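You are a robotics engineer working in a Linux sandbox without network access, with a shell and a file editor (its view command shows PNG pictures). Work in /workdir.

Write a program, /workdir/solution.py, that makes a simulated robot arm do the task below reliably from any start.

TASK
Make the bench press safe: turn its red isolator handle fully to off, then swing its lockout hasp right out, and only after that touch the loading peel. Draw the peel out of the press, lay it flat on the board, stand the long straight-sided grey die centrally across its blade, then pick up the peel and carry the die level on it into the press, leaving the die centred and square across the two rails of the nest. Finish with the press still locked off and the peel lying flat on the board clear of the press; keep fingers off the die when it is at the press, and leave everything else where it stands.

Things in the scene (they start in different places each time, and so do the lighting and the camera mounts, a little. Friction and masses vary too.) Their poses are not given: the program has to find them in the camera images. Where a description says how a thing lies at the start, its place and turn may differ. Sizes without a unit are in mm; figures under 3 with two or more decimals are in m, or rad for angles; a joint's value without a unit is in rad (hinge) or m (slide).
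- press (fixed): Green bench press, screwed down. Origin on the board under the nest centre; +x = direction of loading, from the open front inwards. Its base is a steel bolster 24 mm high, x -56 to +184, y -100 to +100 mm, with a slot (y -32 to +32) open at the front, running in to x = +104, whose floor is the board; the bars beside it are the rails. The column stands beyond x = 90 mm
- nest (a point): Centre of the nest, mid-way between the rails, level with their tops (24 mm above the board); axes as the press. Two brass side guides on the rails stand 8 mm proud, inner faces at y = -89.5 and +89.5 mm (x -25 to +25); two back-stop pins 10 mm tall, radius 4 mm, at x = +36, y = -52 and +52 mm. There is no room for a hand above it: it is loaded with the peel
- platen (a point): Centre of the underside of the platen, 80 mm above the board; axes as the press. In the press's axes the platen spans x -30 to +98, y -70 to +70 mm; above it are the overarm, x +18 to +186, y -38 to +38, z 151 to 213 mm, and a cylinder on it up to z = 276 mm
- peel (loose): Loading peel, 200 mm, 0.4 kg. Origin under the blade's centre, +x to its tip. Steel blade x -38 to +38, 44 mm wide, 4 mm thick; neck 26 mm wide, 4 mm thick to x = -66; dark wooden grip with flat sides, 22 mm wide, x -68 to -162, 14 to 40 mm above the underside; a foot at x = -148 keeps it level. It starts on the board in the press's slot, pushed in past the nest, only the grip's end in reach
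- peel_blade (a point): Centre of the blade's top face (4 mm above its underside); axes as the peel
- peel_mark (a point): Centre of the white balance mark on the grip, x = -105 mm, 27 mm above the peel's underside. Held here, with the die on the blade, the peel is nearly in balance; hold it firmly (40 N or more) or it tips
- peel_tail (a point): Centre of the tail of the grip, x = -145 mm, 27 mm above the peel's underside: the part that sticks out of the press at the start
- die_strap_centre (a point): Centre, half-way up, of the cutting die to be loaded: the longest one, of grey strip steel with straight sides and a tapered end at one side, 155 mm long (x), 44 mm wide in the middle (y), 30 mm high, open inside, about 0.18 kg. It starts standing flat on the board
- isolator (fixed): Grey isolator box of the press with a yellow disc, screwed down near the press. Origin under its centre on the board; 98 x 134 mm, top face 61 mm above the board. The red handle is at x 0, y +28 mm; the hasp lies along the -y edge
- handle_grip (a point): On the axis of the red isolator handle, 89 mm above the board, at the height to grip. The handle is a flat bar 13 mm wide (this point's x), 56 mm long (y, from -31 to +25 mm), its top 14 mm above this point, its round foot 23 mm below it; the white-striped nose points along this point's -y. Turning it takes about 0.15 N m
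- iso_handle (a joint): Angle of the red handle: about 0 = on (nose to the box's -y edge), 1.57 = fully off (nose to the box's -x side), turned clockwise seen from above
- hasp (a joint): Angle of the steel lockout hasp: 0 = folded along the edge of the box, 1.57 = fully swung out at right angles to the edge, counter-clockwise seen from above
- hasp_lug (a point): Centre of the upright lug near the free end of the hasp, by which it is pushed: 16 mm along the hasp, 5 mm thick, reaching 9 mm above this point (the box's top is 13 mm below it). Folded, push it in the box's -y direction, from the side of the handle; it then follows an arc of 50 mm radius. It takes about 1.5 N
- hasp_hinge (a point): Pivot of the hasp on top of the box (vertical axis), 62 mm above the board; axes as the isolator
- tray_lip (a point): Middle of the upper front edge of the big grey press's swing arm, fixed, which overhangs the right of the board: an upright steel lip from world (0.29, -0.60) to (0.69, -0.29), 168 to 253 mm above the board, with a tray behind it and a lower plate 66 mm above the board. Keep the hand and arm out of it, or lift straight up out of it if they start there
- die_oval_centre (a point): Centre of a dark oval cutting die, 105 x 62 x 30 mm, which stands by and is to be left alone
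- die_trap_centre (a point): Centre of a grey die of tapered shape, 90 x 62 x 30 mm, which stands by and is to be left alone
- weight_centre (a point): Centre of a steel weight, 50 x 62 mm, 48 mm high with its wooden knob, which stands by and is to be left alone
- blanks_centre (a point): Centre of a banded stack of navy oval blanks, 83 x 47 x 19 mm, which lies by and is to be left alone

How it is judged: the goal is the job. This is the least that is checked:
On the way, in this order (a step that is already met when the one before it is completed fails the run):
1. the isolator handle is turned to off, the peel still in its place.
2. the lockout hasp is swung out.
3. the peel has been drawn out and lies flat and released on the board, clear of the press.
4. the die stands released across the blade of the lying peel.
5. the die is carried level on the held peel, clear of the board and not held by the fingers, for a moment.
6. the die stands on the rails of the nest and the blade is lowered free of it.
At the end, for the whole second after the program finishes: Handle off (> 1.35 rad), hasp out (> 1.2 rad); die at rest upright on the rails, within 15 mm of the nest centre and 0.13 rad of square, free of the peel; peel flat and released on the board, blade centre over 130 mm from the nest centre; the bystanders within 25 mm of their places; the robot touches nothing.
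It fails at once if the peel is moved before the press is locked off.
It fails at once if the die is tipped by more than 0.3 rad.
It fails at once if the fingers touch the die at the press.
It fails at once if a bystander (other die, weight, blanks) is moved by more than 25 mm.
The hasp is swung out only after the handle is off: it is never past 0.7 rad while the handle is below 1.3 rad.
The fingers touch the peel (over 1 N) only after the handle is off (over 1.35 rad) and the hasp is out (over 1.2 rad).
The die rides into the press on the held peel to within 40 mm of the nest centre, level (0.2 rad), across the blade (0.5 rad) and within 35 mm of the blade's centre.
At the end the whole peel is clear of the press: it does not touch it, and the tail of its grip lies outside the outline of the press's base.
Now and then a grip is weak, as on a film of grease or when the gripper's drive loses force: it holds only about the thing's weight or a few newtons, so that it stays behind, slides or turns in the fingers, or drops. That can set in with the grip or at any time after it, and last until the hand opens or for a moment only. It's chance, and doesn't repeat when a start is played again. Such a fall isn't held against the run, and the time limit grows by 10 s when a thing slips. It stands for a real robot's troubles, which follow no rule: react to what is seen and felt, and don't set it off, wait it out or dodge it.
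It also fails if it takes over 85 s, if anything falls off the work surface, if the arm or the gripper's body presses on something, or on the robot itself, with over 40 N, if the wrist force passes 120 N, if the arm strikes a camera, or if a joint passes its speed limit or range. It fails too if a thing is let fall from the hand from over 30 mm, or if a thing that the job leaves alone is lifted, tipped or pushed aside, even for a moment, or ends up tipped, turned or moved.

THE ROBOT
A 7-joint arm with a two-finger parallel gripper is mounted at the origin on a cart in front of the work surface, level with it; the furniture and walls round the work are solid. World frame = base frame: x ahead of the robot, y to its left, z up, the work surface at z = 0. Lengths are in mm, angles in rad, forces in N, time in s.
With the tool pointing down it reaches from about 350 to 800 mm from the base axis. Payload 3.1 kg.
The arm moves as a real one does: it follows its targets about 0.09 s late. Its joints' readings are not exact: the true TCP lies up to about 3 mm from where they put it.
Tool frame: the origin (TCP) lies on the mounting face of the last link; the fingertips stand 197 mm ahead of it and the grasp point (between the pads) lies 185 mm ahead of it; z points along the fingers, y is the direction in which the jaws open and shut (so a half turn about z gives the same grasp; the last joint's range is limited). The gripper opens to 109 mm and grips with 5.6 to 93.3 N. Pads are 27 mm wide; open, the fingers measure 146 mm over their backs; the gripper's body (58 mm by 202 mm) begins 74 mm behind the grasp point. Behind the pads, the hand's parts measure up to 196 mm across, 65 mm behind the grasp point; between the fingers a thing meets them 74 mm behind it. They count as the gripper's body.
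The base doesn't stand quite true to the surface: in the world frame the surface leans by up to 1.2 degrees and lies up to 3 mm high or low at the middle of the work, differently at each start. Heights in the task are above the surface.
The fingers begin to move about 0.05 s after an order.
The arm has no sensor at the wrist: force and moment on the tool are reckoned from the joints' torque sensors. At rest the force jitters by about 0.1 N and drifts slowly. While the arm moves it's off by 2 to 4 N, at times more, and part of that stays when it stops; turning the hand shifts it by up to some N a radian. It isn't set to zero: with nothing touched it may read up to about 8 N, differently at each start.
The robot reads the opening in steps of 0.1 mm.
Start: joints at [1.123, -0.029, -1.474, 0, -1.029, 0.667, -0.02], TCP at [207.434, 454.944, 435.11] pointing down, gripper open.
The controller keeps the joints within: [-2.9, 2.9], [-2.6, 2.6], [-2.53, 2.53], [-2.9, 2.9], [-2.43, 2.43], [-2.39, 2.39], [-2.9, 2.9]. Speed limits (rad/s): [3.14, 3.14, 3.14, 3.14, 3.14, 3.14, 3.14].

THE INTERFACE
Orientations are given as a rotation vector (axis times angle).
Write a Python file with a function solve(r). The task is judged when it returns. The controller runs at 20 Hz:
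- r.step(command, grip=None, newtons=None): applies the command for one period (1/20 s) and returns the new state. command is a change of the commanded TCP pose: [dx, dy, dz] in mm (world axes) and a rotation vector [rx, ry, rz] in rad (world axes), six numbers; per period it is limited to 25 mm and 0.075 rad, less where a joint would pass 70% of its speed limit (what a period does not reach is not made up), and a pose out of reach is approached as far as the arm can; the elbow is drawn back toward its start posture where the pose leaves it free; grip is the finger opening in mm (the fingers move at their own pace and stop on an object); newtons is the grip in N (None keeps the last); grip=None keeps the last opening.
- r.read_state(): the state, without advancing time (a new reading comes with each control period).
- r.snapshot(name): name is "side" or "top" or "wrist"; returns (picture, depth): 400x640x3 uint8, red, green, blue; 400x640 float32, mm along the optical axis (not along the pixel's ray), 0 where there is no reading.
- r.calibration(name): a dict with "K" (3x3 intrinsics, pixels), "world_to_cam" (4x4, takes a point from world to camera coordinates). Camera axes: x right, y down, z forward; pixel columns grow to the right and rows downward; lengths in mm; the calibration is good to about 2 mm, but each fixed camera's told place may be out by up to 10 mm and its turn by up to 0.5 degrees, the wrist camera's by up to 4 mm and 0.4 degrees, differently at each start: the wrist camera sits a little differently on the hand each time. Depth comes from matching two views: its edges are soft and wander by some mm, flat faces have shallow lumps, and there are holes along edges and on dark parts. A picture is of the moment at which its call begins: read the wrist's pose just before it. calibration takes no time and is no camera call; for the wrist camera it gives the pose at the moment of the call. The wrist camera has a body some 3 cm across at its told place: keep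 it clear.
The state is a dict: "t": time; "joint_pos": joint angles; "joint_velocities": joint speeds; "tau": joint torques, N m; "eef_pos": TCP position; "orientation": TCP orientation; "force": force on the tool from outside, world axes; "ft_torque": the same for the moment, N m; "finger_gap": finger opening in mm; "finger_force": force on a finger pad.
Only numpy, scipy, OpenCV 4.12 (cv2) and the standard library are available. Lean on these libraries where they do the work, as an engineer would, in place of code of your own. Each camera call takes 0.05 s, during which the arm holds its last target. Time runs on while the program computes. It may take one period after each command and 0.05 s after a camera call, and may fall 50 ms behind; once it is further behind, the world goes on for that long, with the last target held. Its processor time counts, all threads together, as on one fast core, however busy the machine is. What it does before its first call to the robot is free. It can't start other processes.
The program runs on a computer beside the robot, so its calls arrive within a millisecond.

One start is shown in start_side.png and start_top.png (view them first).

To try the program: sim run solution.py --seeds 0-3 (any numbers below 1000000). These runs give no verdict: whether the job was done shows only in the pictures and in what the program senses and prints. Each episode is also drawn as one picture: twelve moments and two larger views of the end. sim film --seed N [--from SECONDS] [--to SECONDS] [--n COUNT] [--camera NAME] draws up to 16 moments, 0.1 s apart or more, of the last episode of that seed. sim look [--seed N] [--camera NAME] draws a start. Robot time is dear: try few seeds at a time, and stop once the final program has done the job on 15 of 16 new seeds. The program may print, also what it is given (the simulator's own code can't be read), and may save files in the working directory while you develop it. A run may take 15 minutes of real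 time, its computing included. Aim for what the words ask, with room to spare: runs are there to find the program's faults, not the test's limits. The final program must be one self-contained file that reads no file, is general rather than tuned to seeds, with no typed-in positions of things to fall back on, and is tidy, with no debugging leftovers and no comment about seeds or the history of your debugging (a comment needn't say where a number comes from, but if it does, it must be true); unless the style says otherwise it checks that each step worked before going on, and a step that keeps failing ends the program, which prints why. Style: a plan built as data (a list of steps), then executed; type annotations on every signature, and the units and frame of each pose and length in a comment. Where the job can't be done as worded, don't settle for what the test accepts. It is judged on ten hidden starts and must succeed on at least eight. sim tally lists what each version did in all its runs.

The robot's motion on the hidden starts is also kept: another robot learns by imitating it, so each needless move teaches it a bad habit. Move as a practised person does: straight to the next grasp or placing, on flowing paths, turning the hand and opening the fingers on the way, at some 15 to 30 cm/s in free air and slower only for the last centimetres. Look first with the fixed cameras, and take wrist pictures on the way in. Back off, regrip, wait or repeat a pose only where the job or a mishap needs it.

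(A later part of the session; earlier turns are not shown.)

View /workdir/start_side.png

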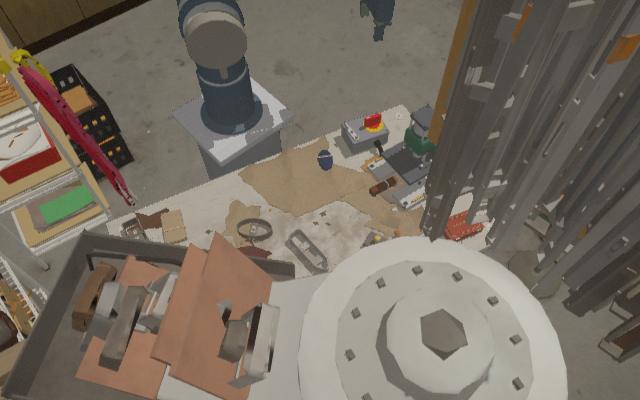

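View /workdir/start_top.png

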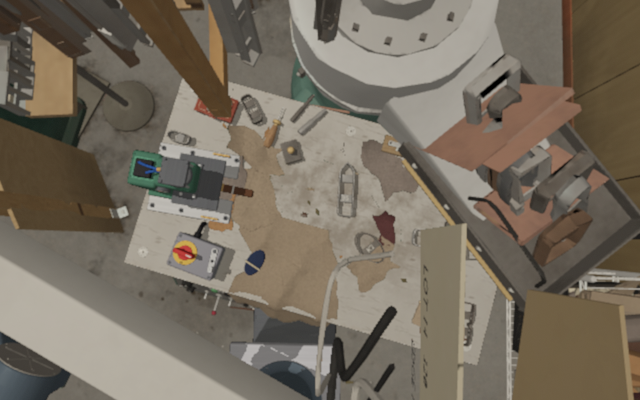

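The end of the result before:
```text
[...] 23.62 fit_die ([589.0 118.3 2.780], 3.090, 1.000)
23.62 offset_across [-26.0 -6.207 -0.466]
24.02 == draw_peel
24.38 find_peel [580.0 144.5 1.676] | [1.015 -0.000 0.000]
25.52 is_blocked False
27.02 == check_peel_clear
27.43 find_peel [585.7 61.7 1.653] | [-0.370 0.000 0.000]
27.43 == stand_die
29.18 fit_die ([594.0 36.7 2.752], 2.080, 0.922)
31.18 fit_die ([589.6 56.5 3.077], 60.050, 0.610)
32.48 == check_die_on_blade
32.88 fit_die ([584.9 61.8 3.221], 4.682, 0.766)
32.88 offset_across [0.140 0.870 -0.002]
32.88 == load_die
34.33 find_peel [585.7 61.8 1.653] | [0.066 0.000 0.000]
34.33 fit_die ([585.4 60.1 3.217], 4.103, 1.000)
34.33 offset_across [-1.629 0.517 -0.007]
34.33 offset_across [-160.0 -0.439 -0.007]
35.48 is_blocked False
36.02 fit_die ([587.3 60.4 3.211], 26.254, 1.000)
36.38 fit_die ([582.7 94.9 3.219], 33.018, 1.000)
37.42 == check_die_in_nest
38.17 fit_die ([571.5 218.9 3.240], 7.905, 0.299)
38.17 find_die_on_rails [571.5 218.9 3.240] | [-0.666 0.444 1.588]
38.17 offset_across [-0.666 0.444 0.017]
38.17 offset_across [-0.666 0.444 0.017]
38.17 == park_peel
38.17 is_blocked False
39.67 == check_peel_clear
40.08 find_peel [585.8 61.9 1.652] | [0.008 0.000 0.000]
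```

```bash
cd /workdir && cat -n solution.py | sed -n 1,560p
```

```bash
cd /workdir && cat -n solution.py | sed -n 560,1150p
```

```text
     1	"""Lock off a bench press, then load a cutting die into it with the peel.
     2	
     3	Units are mm, rad, N and s throughout.
     4	
     5	Frames
     6	  world  the robot's base frame.
     7	  board  the world frame, tilted and raised so that z = 0 is the work surface.
     8	  tool   z along the fingers, y across the jaws; the wrist camera sits on its -x side.
     9	  Press, isolator, peel and die each have the frame that the task gives them.
    10	
    11	A "pose" is planar, (x mm, y mm, yaw rad), and in the board frame unless noted; a "height" is
    12	mm above the board. The hand's pose is that of its grasp point, with yaw towards the camera.
    13	"""
    14	from collections import deque
    15	from collections.abc import Callable, Sequence
    16	from dataclasses import dataclass
    17	from typing import Any
    18	
    19	import cv2
    20	import numpy as np
    21	from scipy.optimize import least_squares
    22	from scipy.spatial import cKDTree
    23	from scipy.spatial.transform import Rotation
    24	
    25	Array = np.ndarray
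    26	Vector = Sequence[float] | Array
    27	cv2.setNumThreads(1)
    28	
    29	
    30	def rectangle(x0: float, x1: float, half_width: float) -> Array:
    31	    """Corners (mm) of a rectangle that lies along its frame's x axis."""
    32	    return np.array([(x0, -half_width), (x1, -half_width), (x1, half_width), (x0, half_width)])
    33	
    34	
    35	def mirrored(half: Sequence[Vector]) -> Array:
    36	    """Closed outline (mm) from its y > 0 half."""
    37	    return np.vstack([half, np.array(half)[::-1] * (1, -1)])
    38	
    39	
    40	# ---- The robot ----
    41	PERIOD = 0.05                                  # s
    42	START_TCP = (207.434, 454.944, 435.11)         # mm, world: the controller's first target
    43	GRASP_POINT = 185.0                            # mm, tool z
    44	FINGERTIP = 12.0                               # mm beyond the grasp point
    45	FINGER_THICKNESS, PAD_HALF_WIDTH = 18.5, 13.5  # mm, tool y and tool x
    46	PAD_SIDE_X, PAD_ROOT_Z = -12.8, 150.5          # mm, tool: two pad faces as the camera sees them
    47	CAMERA_REACH = 93.0                            # mm from the tool axis to the camera's far side
    48	HAND_SHAPE = [rectangle(-29, 29, 101), rectangle(29, CAMERA_REACH, 30)]  # mm, the hand's pose frame
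    49	REACH = (310.0, 800.0)                         # mm from the base axis: where things can lie
    50	WRIST_RANGE = 2.7                              # rad, usable travel of the last joint each way
    51	FAST, CARRY, NEAR, GENTLE, CREEP = 270.0, 170.0, 130.0, 65.0, 20.0  # mm/s
    52	TURN_RATE = 1.4                                # rad/s
    53	
    54	# ---- The things: outlines in mm in their own frames, heights in mm above their undersides ----
    55	BOX_OUTLINE, BOX_TOP = rectangle(-49, 49, 67), 61.0
    56	BOX_FACE = rectangle(-46.7, 46.7, 64.7)        # its top, within the rounded edges
    57	HANDLE_AXIS = (0.0, 28.0)                      # mm, isolator frame
    58	HANDLE_GRIP, HANDLE_TOP, HANDLE_WIDTH = 90.0, 103.0, 13.0
    59	HASP_HINGE = (32.5, -48.0)                     # mm, isolator frame
    60	HASP_LUG = (49.5, 7.0)                         # mm from the hinge: along the hasp, to its left
    61	LUG_TOP, LUG_THICKNESS = 83.0, 5.0
    62	END_STOP = 1.57                                # rad: handle fully off, hasp fully out
    63	
    64	BOLSTER_OUTLINE, RAIL_TOP = rectangle(-56, 184, 100), 24.0
    65	PLATEN_FACE, PLATEN_TOP = rectangle(-29, 97, 69), 98.0
    66	OVERARM_FRONT = 18.0                           # mm, press x
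    67	
    68	GRIP_OUTLINE, GRIP_TOP, GRIP_WIDTH = rectangle(-162, -68, 11), 40.0, 22.0
    69	PEEL_MARK, PEEL_TAIL = -105.0, -147.0          # mm, peel x: where the fingers take it
    70	PEEL_GRASP, BLADE_TOP = 25.0, 4.0
    71	PEEL_SHAPE = [rectangle(-38, 38, 22), rectangle(-162, -38, 13)]
    72	PEEL_FINGER_ROOM = [rectangle(-162, -90, 40)]  # peel frame: open fingers beside the grip
    73	DIE_ROOM = [rectangle(-22, 22, 78), rectangle(-48, 48, 14)]  # peel frame: die, fingers on it
    74	
    75	DIE_OUTLINE = mirrored([(-76.3, 14), (-74, 19), (-69, 20.8), (40, 20.8), (58, 15), (76.3, 2)])
    76	DIE_WEBS, WEB_TOP = (-26.5, 32.5), 15.5        # mm, die x and height of its two cross plates
    77	DIE_TOP, DIE_WIDTH, DIE_WALL = 30.0, 44.0, 2.4
    78	OVAL_OUTLINE = mirrored([(-51.5 * np.cos(a), 30 * np.sin(a)) for a in np.linspace(0.13, 3.01, 12)])
    79	TRAP_OUTLINE = mirrored([(-44, 22), (-36, 30), (38, 21), (44, 14)])
    80	TRAY_LIP = np.array([(290.0, -600.0), (690.0, -290.0)])  # mm, world: as the task gives it
    81	LIP_THICKNESS = 5.0                            # mm by which its face stands before that line
    82	
    83	# ---- The job: blade centre along the press's x axis, and heights of the things' undersides ----
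    84	BLADE_PAST_DIE = -68.0                         # mm: its tip is out from under a die in the nest
    85	BLADE_AT_RAILS = -85.0                         # mm: a die on it is about to pass over the rails
    86	BLADE_OUT = -102.0                             # mm: its tip is out of the slot
    87	BLADE_CLEAR = -158.0                           # mm: the hand has room over it
    88	FINGERS_OFF = 130.0                            # mm from the nest centre: no fingers on the die
    89	PEEL_SKIM, PEEL_CARRY, PEEL_OVER = 6.0, 28.0, 37.0  # mm: off the board, over the rails, over a die
    90	DIE_CARRY = 56.0                               # mm: over the peel's grip and the weight
    91	PEEL_NEWTONS, DIE_NEWTONS = 80.0, 45.0         # N, grips
    92	CELL = 3.0                                     # mm, cell of the plan-view maps
    93	TRIES = 4                                      # per step
    94	DRAW, STAND, GIVE_UP = "draw the peel out", "stand the die on the blade", "give up"
    95	
    96	
    97	class Mishap(Exception):
    98	    """A step went wrong; the plan goes on from the step `resume`, or tries this one again."""
    99	
   100	    def __init__(self, why: str, resume: str | None = None) -> None:
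   101	        super().__init__(why)
   102	        self.resume = resume
   103	
   104	
   105	def require(condition: bool, why: str, resume: str | None = None) -> None:
   106	    if not condition:
   107	        raise Mishap(why, resume)
   108	
   109	
   110	# ======================================== Plane geometry ========================================
   111	
   112	def wrap(angle: float, period: float = 2 * np.pi) -> float:
   113	    return (angle + period / 2) % period - period / 2
   114	
   115	
   116	def turning(yaw: float) -> Array:
   117	    return np.array([[np.cos(yaw), -np.sin(yaw)], [np.sin(yaw), np.cos(yaw)]])
   118	
   119	
   120	def from_frame(pose: Vector, points: Array) -> Array:
   121	    """Points (mm) given in the frame of `pose`, in the frame that `pose` is given in."""
   122	    return points @ turning(pose[2]).T + pose[:2]
   123	
   124	
   125	def into_frame(pose: Vector, points: Array) -> Array:
   126	    """The inverse of from_frame."""
   127	    return (points - pose[:2]) @ turning(pose[2])
   128	
   129	
   130	def compose(pose: Vector, local: Vector) -> Array:
   131	    """The pose that is `local` in the frame of `pose`."""
   132	    return np.append(from_frame(pose, np.array(local[:2], float)), pose[2] + local[2])
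   133	
   134	
   135	def relative(pose: Vector, other: Vector) -> Array:
   136	    """`other` in the frame of `pose`."""
   137	    return np.append(into_frame(pose, np.array(other[:2], float)), wrap(other[2] - pose[2]))
   138	
   139	
   140	def inverse(pose: Vector) -> Array:
   141	    return relative(pose, np.zeros(3))
   142	
   143	
   144	def transform(matrix: Array, points: Array) -> Array:
   145	    """3-D points (mm) through a 4x4 transform."""
   146	    return points @ matrix[:3, :3].T + matrix[:3, 3]
   147	
   148	
   149	def along_outlines(outlines: Sequence[Array], spacing: float) -> Array:
   150	    """Points about `spacing` mm apart along closed outlines."""
   151	    return np.vstack([np.linspace(a, b, int(np.linalg.norm(b - a) / spacing) + 1, endpoint=False)
   152	                      for outline in outlines for a, b in zip(outline, np.roll(outline, -1, 0))])
   153	
   154	
   155	def outline_distance(outline: Array, points: Array) -> Array:
   156	    """Distance (mm) of each point from a closed outline."""
   157	    sides = np.roll(outline, -1, 0) - outline
   158	    offsets = points[:, None] - outline
   159	    share = np.clip((offsets * sides).sum(2) / (sides ** 2).sum(1), 0, 1)
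   160	    return np.sqrt(((offsets - share[..., None] * sides) ** 2).sum(2).min(1))
   161	
   162	
   163	def long_axis(points: Array) -> float:
   164	    """Direction (rad, up to a half turn) in which plane points spread most."""
   165	    x, y = np.linalg.eigh(np.cov(points.T))[1][:, 1]
   166	    return float(np.arctan2(y, x))
   167	
   168	
   169	def fit_outline(outline: Array, points: Array, starts: Sequence[Array]) -> tuple[Array, float]:
   170	    """Pose that lays an outline on board points, and the share of the points that it explains."""
   171	    points = points[::len(points) // 160 + 1]
   172	    unit = np.array([1, 1, 0.02])  # mm, mm, rad: about equal movements of an outline
   173	
   174	    def misfit(move: Array, start: Array) -> Array:
   175	        distance = outline_distance(outline, into_frame(start + move * unit, points))
   176	        return np.append(distance, 0.05 * move)  # what the points leave free stays at the start
   177	
   178	    start = min(starts, key=lambda s: np.minimum(misfit(np.zeros(3), s), 5).sum())
   179	    move = np.zeros(3)
   180	    for scale in (5.0, 1.2):
   181	        move = least_squares(misfit, move, args=(start,), loss="cauchy", f_scale=scale,
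   182	                             ftol=1e-3, max_nfev=12).x
   183	    return start + move * unit, float(np.mean(misfit(move, start)[:-3] < 3))
   184	
   185	
   186	def fit_board(points: Array, noise: float) -> Array:
   187	    """World-to-board transform from world points on or above the board, `noise` mm rough."""
   188	    points = points[::len(points) // 1500 + 1].astype(float)
   189	    design, heights = np.c_[points[:, :2], np.ones(len(points))], points[:, 2]
   190	    triples = np.random.default_rng(0).integers(len(points), size=(400, 3))
   191	    planes = (np.linalg.pinv(design[triples]) @ heights[triples, None])[..., 0]
   192	    above = (heights - np.einsum("pk,nk->pn", planes, design)) / noise
   193	    plane = planes[((abs(above) < 1).sum(1) - 2 * (above < -2).sum(1)).argmax()]
   194	    for _ in range(3):
   195	        bare = abs(heights - design @ plane) < 1.3 * noise
   196	        plane = np.linalg.lstsq(design[bare], heights[bare], rcond=None)[0]
   197	    matrix = np.eye(4)
   198	    matrix[:3, :3] = Rotation.from_rotvec([-plane[1], plane[0], 0]).as_matrix()
   199	    matrix[2, 3] = -plane[2]
   200	    return matrix
   201	
   202	
   203	class Grid:
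   204	    """A plan-view map of a part of the board: rows run along x, columns along y."""
   205	
   206	    def __init__(self, centre: Vector, half_size: Vector) -> None:
   207	        half = np.round(np.array(half_size) / CELL).astype(int)
   208	        self.shape = tuple(2 * half + 1)
   209	        self.corner = np.array(centre[:2], float) - half * CELL  # mm, board
   210	
   211	    def points(self) -> Array:
   212	        return self.corner + np.moveaxis(np.indices(self.shape), 0, -1) * CELL
   213	
   214	    def cells(self, points: Array) -> Array:
   215	        return np.round((points - self.corner) / CELL).astype(np.int32)
   216	
   217	    def fill(self, image: Array, outline: Array) -> None:
   218	        cv2.fillPoly(image, [self.cells(outline)[:, ::-1].copy()], 1)
   219	
   220	
   221	# ========================================== Perception ==========================================
   222	
   223	def grown(mask: Array, pixels: int) -> Array:
   224	    return cv2.dilate(mask.astype(np.uint8), np.ones((2 * pixels + 1,) * 2, np.uint8)) > 0
   225	
   226	
   227	def best_blob(mask: Array, votes: Array) -> Array:
   228	    """The connected part of `mask` that holds the most `votes` pixels (empty if none does)."""
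   229	    labels = cv2.connectedComponents(mask.astype(np.uint8))[1]
   230	    counts = np.bincount(labels[mask & votes], minlength=1)
   231	    return (labels == counts.argmax()) & mask
   232	
   233	
   234	class View:
   235	    """A colour and depth picture with a 3-D point (mm) for each pixel; NaN where there is none."""
   236	
   237	    def __init__(self, rgb: Array, depth: Array, intrinsics: Array, camera: Array) -> None:
   238	        self.rgb, self.intrinsics = rgb, intrinsics
   239	        self.depth = cv2.medianBlur(depth, 3)
   240	        self.depth[self.depth <= 0] = np.nan
   241	        self.camera = camera  # 4x4, camera to world at first and to board once levelled
   242	        self.xyz = np.empty(0)
   243	
   244	    def points(self, camera: Array, stride: int = 1) -> Array:
   245	        """The pixels' points in the frame in which the camera has the 4x4 pose `camera`."""
   246	        rays = (camera[:3, :3] @ np.linalg.inv(self.intrinsics)).astype(np.float32)
   247	        rows, columns = (np.arange(0, n, stride, dtype=np.float32) for n in self.depth.shape)
   248	        depth = self.depth[::stride, ::stride]
   249	        return np.dstack([(a * columns + (b * rows + c)[:, None]) * depth + np.float32(origin)
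   250	                          for (a, b, c), origin in zip(rays, camera[:3, 3])])
   251	
   252	    def low_points(self) -> Array:
   253	        """A sample of the world points that may be the board."""
   254	        points = self.points(self.camera, 7).reshape(-1, 3)
   255	        radius = np.hypot(points[:, 0], points[:, 1])
   256	        return points[(abs(points[:, 2]) < 25) & (radius > REACH[0]) & (radius < REACH[1])]
   257	
   258	    def level(self, world_to_board: Array) -> None:
   259	        self.camera = world_to_board @ self.camera
   260	        self.xyz = self.points(self.camera)
   261	
   262	    @property
   263	    def height(self) -> Array:
   264	        return self.xyz[..., 2]
   265	
   266	    def within(self, pose: Vector, outline: Array, margin: float, low: float, high: float) -> Array:
   267	        """Mask of the pixels between two heights and within `margin` of an outline's bounds."""
   268	        mask = (self.height > low) & (self.height < high)
   269	        local = into_frame(pose, self.xyz[mask][:, :2])
   270	        mask[mask] = ((local > outline.min(0) - margin) & (local < outline.max(0) + margin)).all(1)
   271	        return mask
   272	
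   273	    def border(self, face: Array, low: float) -> Array:
   274	        """Board points where a top face ends in a drop to below `low`, not where it is hidden."""
   275	        whole = cv2.morphologyEx(face.astype(np.uint8), cv2.MORPH_CLOSE, np.ones((5, 5), np.uint8))
< truncated lines 276-322 >
...22	                image = np.maximum(image, 0.43 * (abs(points - (x, 0)) < (11, 21)).all(1))
   323	            image = image.reshape(grid.shape).astype(np.float32)
   324	            kernel = cv2.GaussianBlur(image, (0, 0), 1.0) - cv2.GaussianBlur(image, (0, 0), 2.8)
   325	            self.kernels.append(kernel / np.linalg.norm(kernel))
   326	
   327	    def search(self, image: Array, grid: Grid, yaw: float = 0.0,
   328	               spread: float = np.pi) -> tuple[Array, float]:
   329	        """The best pose, either way round within `spread` of `yaw`, and its score."""
   330	        best = (np.zeros(3), -np.inf)
   331	        for angle, kernel in zip(self.yaws, self.kernels):
   332	            if abs(wrap(angle - yaw, np.pi)) <= spread:
   333	                _, score, _, (column, row) = cv2.minMaxLoc(
   334	                    cv2.filter2D(image, -1, kernel, borderType=cv2.BORDER_CONSTANT))
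   335	                if score > best[1]:
   336	                    best = (np.append(grid.corner + np.array([row, column]) * CELL, angle), score)
   337	        return best
   338	
   339	
   340	FULL_TURN = np.linspace(0, 2 * np.pi, 60, endpoint=False)
   341	DIE_FILTER = DieFilter(DIE_OUTLINE, DIE_WEBS, FULL_TURN)
   342	OVAL_FILTER = DieFilter(OVAL_OUTLINE, (0,), FULL_TURN[:30:2])
   343	TRAP_FILTER = DieFilter(TRAP_OUTLINE, (0,), FULL_TURN[::3])
   344	DIE_SAMPLES, HAND_SAMPLES = along_outlines([DIE_OUTLINE], 5.0), along_outlines(HAND_SHAPE, 8.0)
   345	
   346	
   347	def camera_error(points: Array, gap: float) -> Array:
   348	    """How far (mm, tool frame) the wrist camera misplaces things, from its points on the fingers."""
   349	    points, error = points[(points[..., 2] > 120) & (points[..., 2] < 200)], np.zeros(3)
   350	    for _ in range(3):
   351	        x, y, z = (points - error).T
   352	        out = abs(y) - gap / 2
   353	        side = (z > 160) & (z < 188) & (out > 3) & (out < 12) & (x < -7)
   354	        inner = (z > 128) & (z < 145) & (out > 3) & (out < 15) & (abs(x + 5.5) < 5.5)
   355	        root = (z > 143) & (z < 157) & (out > 2) & (out < 7) & (abs(x + 7) < 3.5)
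   356	        faces = x[side], y[inner & (y > 0)], y[inner & (y < 0)], z[root]
   357	        if min(map(len, faces)) < 15:
   358	            break
   359	        side_x, left_y, right_y, root_z = map(np.median, faces)
   360	        error += side_x - PAD_SIDE_X, (left_y + right_y) / 2, root_z - PAD_ROOT_Z
   361	    return np.clip(error, -5, 5)
   362	
   363	
   364	def spot_isolator(top: View) -> Array:
   365	    """Rough pose of the isolator: the raised box under a red handle and a yellow disc."""
   366	    red, green, blue = top.colours()
   367	    raised = (top.height > BOX_TOP - 16) & (top.height < HANDLE_TOP + 20)
   368	    box = best_blob(raised, (red > 2 * green) & (red > 2 * blue) & (top.height > BOX_TOP))
   369	    disc = box & (red + green > 3.4 * blue)
   370	    require(disc.sum() > 60, "the top camera does not show the isolator")
   371	    points = top.xyz[box][:, :2]
   372	    centre, size, degrees = cv2.minAreaRect(points.copy())
   373	    axis = np.median(top.xyz[disc][:, :2], 0)
   374	    yaw = np.radians(degrees) + (np.pi / 2 if size[0] > size[1] else 0)
   375	    if into_frame((*centre, yaw), axis)[1] < 0:
   376	        yaw += np.pi
   377	    return compose((*axis, wrap(yaw)), (-HANDLE_AXIS[0], -HANDLE_AXIS[1], 0))
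   378	
   379	
   380	def spot_press(top: View) -> tuple[Array, Array]:
   381	    """Rough poses of the press and the peel: green overarm, platen and brown grip lie in a row."""
   382	    red, green, blue = top.colours()
   383	    tall = (top.height > 180) & (top.height < 300)
   384	    overarm = best_blob(grown(tall, 2), tall & (green > 1.3 * red) & (green > 1.1 * blue)) & tall
   385	    require(overarm.sum() > 300, "the top camera does not show the press")
   386	    middle = np.array([*cv2.minAreaRect(top.xyz[overarm][:, :2].copy())[0], 0])
   387	    platen = top.within(middle, rectangle(-160, 160, 160), 0, PLATEN_TOP - 10, PLATEN_TOP + 10)
   388	    platen = best_blob(platen, platen)
   389	    brown = top.within(middle, rectangle(-240, 240, 240), 0, 18, 55) & (red > 1.35 * green)
   390	    grip = best_blob(grown(brown, 2), brown & grown(platen, 16) & (green < 1.9 * blue)) & brown
   391	    require(platen.sum() > 200 and grip.sum() > 25, "the top camera does not show the peel in the press")
   392	    x, y = middle[:2] - np.median(top.xyz[grip][:, :2], 0)
   393	    middle[2] = np.arctan2(y, x)
   394	    front, tail = (np.percentile(into_frame(middle, top.xyz[part][:, :2])[:, 0], 2)
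   395	                   for part in (platen, grip))
   396	    return (compose(middle, (front - PLATEN_FACE[:, 0].min(), 0, 0)),
   397	            compose(middle, (tail - GRIP_OUTLINE[:, 0].min(), 0, 0)))
   398	
   399	
   400	def wall_map(top: View, side: View, grid: Grid) -> Array:
   401	    """Both fixed cameras' evidence for thin walls, lined up by the board's own markings."""
   402	    marks = [v.plan_view(v.detail(v.brightness(), 3.0, 12.0), grid, 16.0) for v in (top, side)]
   403	    reach = 14  # cells by which the two cameras may disagree
   404	    scores = cv2.matchTemplate(marks[1], marks[0][reach:-reach, reach:-reach], cv2.TM_CCORR)
   405	    column, row = cv2.minMaxLoc(scores)[3]
   406	    return top.thin_walls(grid) + np.roll(side.thin_walls(grid), (reach - row, reach - column), (0, 1))
   407	
   408	
   409	def spot_dies(walls: Array, grid: Grid) -> dict[DieFilter, Array]:
   410	    """Rough poses of the dies that show in a wall map; the better match claims a place first."""
   411	    matches = {kind: kind.search(walls, grid) for kind in (DIE_FILTER, OVAL_FILTER)}
   412	    poses, claimed = {}, np.zeros(grid.shape, np.uint8)
   413	    for kind in [*sorted(matches, key=lambda kind: -matches[kind][1]), TRAP_FILTER]:
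   414	        if kind not in matches or grown(claimed, 5)[tuple(grid.cells(matches[kind][0][:2]))]:
   415	            matches[kind] = kind.search(walls * ~grown(claimed, 2), grid)
   416	        pose, score = matches[kind]
   417	        if score > 26:
   418	            poses[kind] = pose
   419	            grid.fill(claimed, from_frame(pose, kind.outline))
   420	    return poses
   421	
   422	
   423	def spot_solids(top: View, grid: Grid) -> Array:
   424	    """Plan-view mask of the solid things on the board and the navy blanks."""
   425	    red, _, blue = top.colours()
   426	    solid = cv2.GaussianBlur(np.where(top.height < 70, top.height, 0), (0, 0), 1.5) > 17
   427	    navy = (blue > 1.18 * red) & (top.height < 40)
   428	    return grown(top.plan_view(solid | navy, grid, 20.0) > 0.5, 1)
   429	
   430	
   431	def find_top_face(view: View, outline: Array, height: float, guess: Array, name: str) -> Array:
   432	    """Pose of a flat top face of known outline and height, near `guess`."""
   433	    near = view.within(guess, outline, 0, height - 10, height + 10)
   434	    require(near.sum() > 500, f"the wrist camera does not show the {name}")
   435	    height = np.median(view.height[near])
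   436	    face = view.within(guess, outline, 30, height - 4.5, height + 4.5)
   437	    border = view.border(best_blob(face, face), height - 4.5)
   438	    require(len(border) > 60, f"the wrist camera does not show the {name}")
   439	    pose, share = fit_outline(outline, border, [guess])
   440	    require(share > 0.6, f"the {name} does not look as it should")
   441	    return pose
   442	
   443	
   444	def handle_angle(view: View, box: Array) -> float:
   445	    """Angle (rad) of the isolator's handle: 0 is on."""
   446	    axis = compose(box, (*HANDLE_AXIS, 0))
   447	    bar = view.within(axis, rectangle(-36, 36, 36), 0, HANDLE_TOP - 4, HANDLE_TOP + 5)
   448	    require(bar.sum() > 120, "the wrist camera does not show the handle")
   449	    along = long_axis(into_frame(axis, view.xyz[bar][:, :2]))
   450	    return np.pi / 4 + wrap(np.pi / 4 - along, np.pi)
   451	
   452	
   453	def hasp_frame(box: Array, angle: float) -> Array:
   454	    """Pose of the hasp's hinge, with x along the hasp."""
   455	    return compose(box, (*HASP_HINGE, np.pi + angle))
   456	
   457	
   458	def hasp_angle(view: View, box: Array) -> float:
   459	    """Angle (rad) of the hasp, from where its lug stands: 0 is folded."""
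   460	    halfway = hasp_frame(box, np.pi / 4)
   461	    mask = view.within(halfway, rectangle(5, 62, 58), 0, LUG_TOP - 11, LUG_TOP + 4)
   462	    x, y = into_frame(halfway, view.xyz[mask][:, :2]).T
   463	    on_arc = abs(np.hypot(x, y) - np.hypot(*HASP_LUG)) < 11
   464	    require(on_arc.sum() > 15, "the wrist camera does not show the hasp's lug")
   465	    return float(np.pi / 4 + np.median(np.arctan2(y, x)[on_arc]) - np.arctan2(*HASP_LUG[::-1]))
   466	
   467	
   468	def find_peel(view: View, guess: Array, lift: float = 0.0) -> Array:
   469	    """Pose of the peel, lying level `lift` mm above the board, from the top of its grip."""
   470	    height = GRIP_TOP + lift
   471	    face = view.within(guess, GRIP_OUTLINE, 70, height - 4.5, height + 4.5).astype(np.uint8)
   472	    solid = cv2.morphologyEx(cv2.medianBlur(face, 5), cv2.MORPH_OPEN, np.ones((9, 9), np.uint8)) > 0
   473	    red, green, _ = view.colours()
   474	    face = grown(best_blob(solid, red > 1.2 * green), 1) & (face > 0)
   475	    require(face.sum() > 300, "the peel's grip is not to be seen level at its height")
   476	    border, points = view.border(face, height - 4.5), view.xyz[face][:, :2]
   477	    require(len(border) > 30, "the peel's grip is hidden")
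   478	    starts = []
   479	    for yaw in (guess[2], guess[2] + wrap(long_axis(points) - guess[2], np.pi)):
   480	        middle = np.append(points.mean(0), yaw)
   481	        x = into_frame(middle, points)[:, 0]
   482	        starts += [compose(middle, (x.min() - GRIP_OUTLINE[:, 0].min(), 0, 0)),
   483	                   compose(middle, (x.max() - GRIP_OUTLINE[:, 0].max(), 0, 0))]
   484	    pose, share = fit_outline(GRIP_OUTLINE, border, starts)
   485	    require(share > 0.7, "the peel's grip does not look as it should")
   486	    # The short grip shows yaw poorly, so a guess that agrees with the picture is the better one.
   487	    x, y, yaw = relative(compose(guess, (PEEL_MARK, 0, 0)), compose(pose, (PEEL_MARK, 0, 0)))
   488	    return compose(guess, (x, 0, 0)) if abs(y) < 2.5 and abs(yaw) < 0.06 else pose
   489	
   490	
   491	def fit_die(rim: Array, start: Array) -> tuple[Array, float, float]:
   492	    """The die's pose from 3-D rim points, the height of its underside and the share of it seen."""
   493	    rim = rim[(abs(into_frame(start, rim[:, :2])) < DIE_OUTLINE.max(0) + 9).all(1)]
   494	    on_wall = outline_distance(DIE_OUTLINE, into_frame(start, rim[:, :2])) < 9
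   495	    if on_wall.sum() < max(30, 0.68 * len(rim)):  # nothing there, or something that is not hollow
   496	        return start, 0.0, 0.0
   497	    rim = rim[on_wall]
   498	    pose = fit_outline(DIE_OUTLINE, rim[:, :2], [start])[0]
   499	    samples = from_frame(pose, DIE_SAMPLES)
   500	    patches = [p for p in cKDTree(rim[:, :2]).query_ball_point(samples, 3.0) if p]
   501	    top = np.median([rim[patch, 2].max() for patch in patches] or [0]) + 2  # thin rims read low
   502	    return pose, float(top) - DIE_TOP, len(patches) / len(samples)
   503	
   504	
   505	def find_die(view: View, guess: Array, lift: float, least_seen: float,
   506	             fallen: bool = False) -> tuple[Array, float] | None:
   507	    """Pose and underside height of the die, expected `lift` mm up near `guess`, if it is there.
   508	
   509	    A `fallen` die is sought further off, at any yaw, and leaning on things too.
   510	    """
   511	    half, spread, slack = (200, np.pi, 40) if fallen else (120, 0.22, 5)  # mm, rad, mm
   512	    grid = Grid(guess, (half, half))
   513	    red, green, _ = view.colours()
   514	    rim = view.xyz[view.within(np.append(guess[:2], 0), rectangle(-half, half, half), 0, lift + 18,
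   515	                               lift + DIE_TOP + slack) & (red < 1.4 * green)]
   516	    rim = rim[::len(rim) // 9000 + 1]
   517	    image = np.zeros(grid.shape, np.float32)
   518	    image[tuple(np.clip(grid.cells(rim[:, :2]), 0, grid.shape[0] - 1).T)] = 1
   519	    pose, underside, seen = fit_die(rim, DIE_FILTER.search(image, grid, guess[2], spread)[0])
   520	    return (pose, underside) if seen >= least_seen and underside > -4.8 else None
   521	
   522	
   523	def find_die_on_rails(view: View, press: Array, guess: Array) -> Array | None:
   524	    """Pose of the die if it stands on the rails, from its front wall below the platen's edge."""
   525	    wall = view.within(press, rectangle(-90, 30, 82), 0, RAIL_TOP + 6, RAIL_TOP + DIE_TOP + 4)
   526	    wall &= (abs(view.height - RAIL_TOP - WEB_TOP) > 3.5) & ~grown(view.height > RAIL_TOP + DIE_TOP + 12, 2)
   527	    rim = view.xyz[wall]
   528	    rim = rim[abs(into_frame(press, rim[:, :2])[:, 1]) > 20]  # leave out the peel's grip
   529	    x, y = into_frame(press, rim[:, :2]).T
   530	    straight = (abs(y) < 42) & ((rim[:, 2] > RAIL_TOP + WEB_TOP) | (x > -35))  # not a die on the blade
   531	    if min(np.sum(straight & (y > 0)), np.sum(straight & (y < 0))) < 12:
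   532	        return None
   533	    _, offset, yaw = relative(press, guess)
   534	    start = (np.percentile(x[straight], 25) + DIE_WIDTH / 2, offset, np.sign(yaw) * np.pi / 2)
   535	    pose, _, seen = fit_die(rim, compose(press, start))
   536	    return pose if seen > 0.15 else None
   537	
   538	
   539	# ============================================ Motion ============================================
   540	
   541	class Arm:
   542	    """Runs queued moves of the hand as one smoothed path, and watches force and grip meanwhile.
   543	
   544	    A path sample is (x, y, z mm of the grasp point, yaw, tilt about x, tilt about y rad), world.
   545	    """
   546	    SMOOTHING = np.hanning(11)[1:-1] / np.hanning(11).sum()
   547	    DOWN = Rotation.from_rotvec([0, np.pi, 0])  # the tool pointing down at yaw 0
   548	
   549	    def __init__(self, robot: Any) -> None:
   550	        self.robot, self.state = robot, robot.read_state()
   551	        self.world_to_board = np.eye(4)
   552	        self.board_points: list[Array] = []  # mm, world
   553	        self.camera_error = np.zeros(3)      # mm, tool
   554	        self.sent = self.measured()          # the controller's present target
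   555	        self.sent[:3], self.sent[4:] = np.subtract(START_TCP, (0, 0, GRASP_POINT)), 0
   556	        self.recent = deque([self.sent] * len(self.SMOOTHING), len(self.SMOOTHING))
   557	        self.queue: deque[Array] = deque()
   558	        self.opening: float | None = None    # mm, as last ordered
   559	        self.newtons: float | None = None
   560	        self.width = 0.0                     # mm, of the thing last grasped
```

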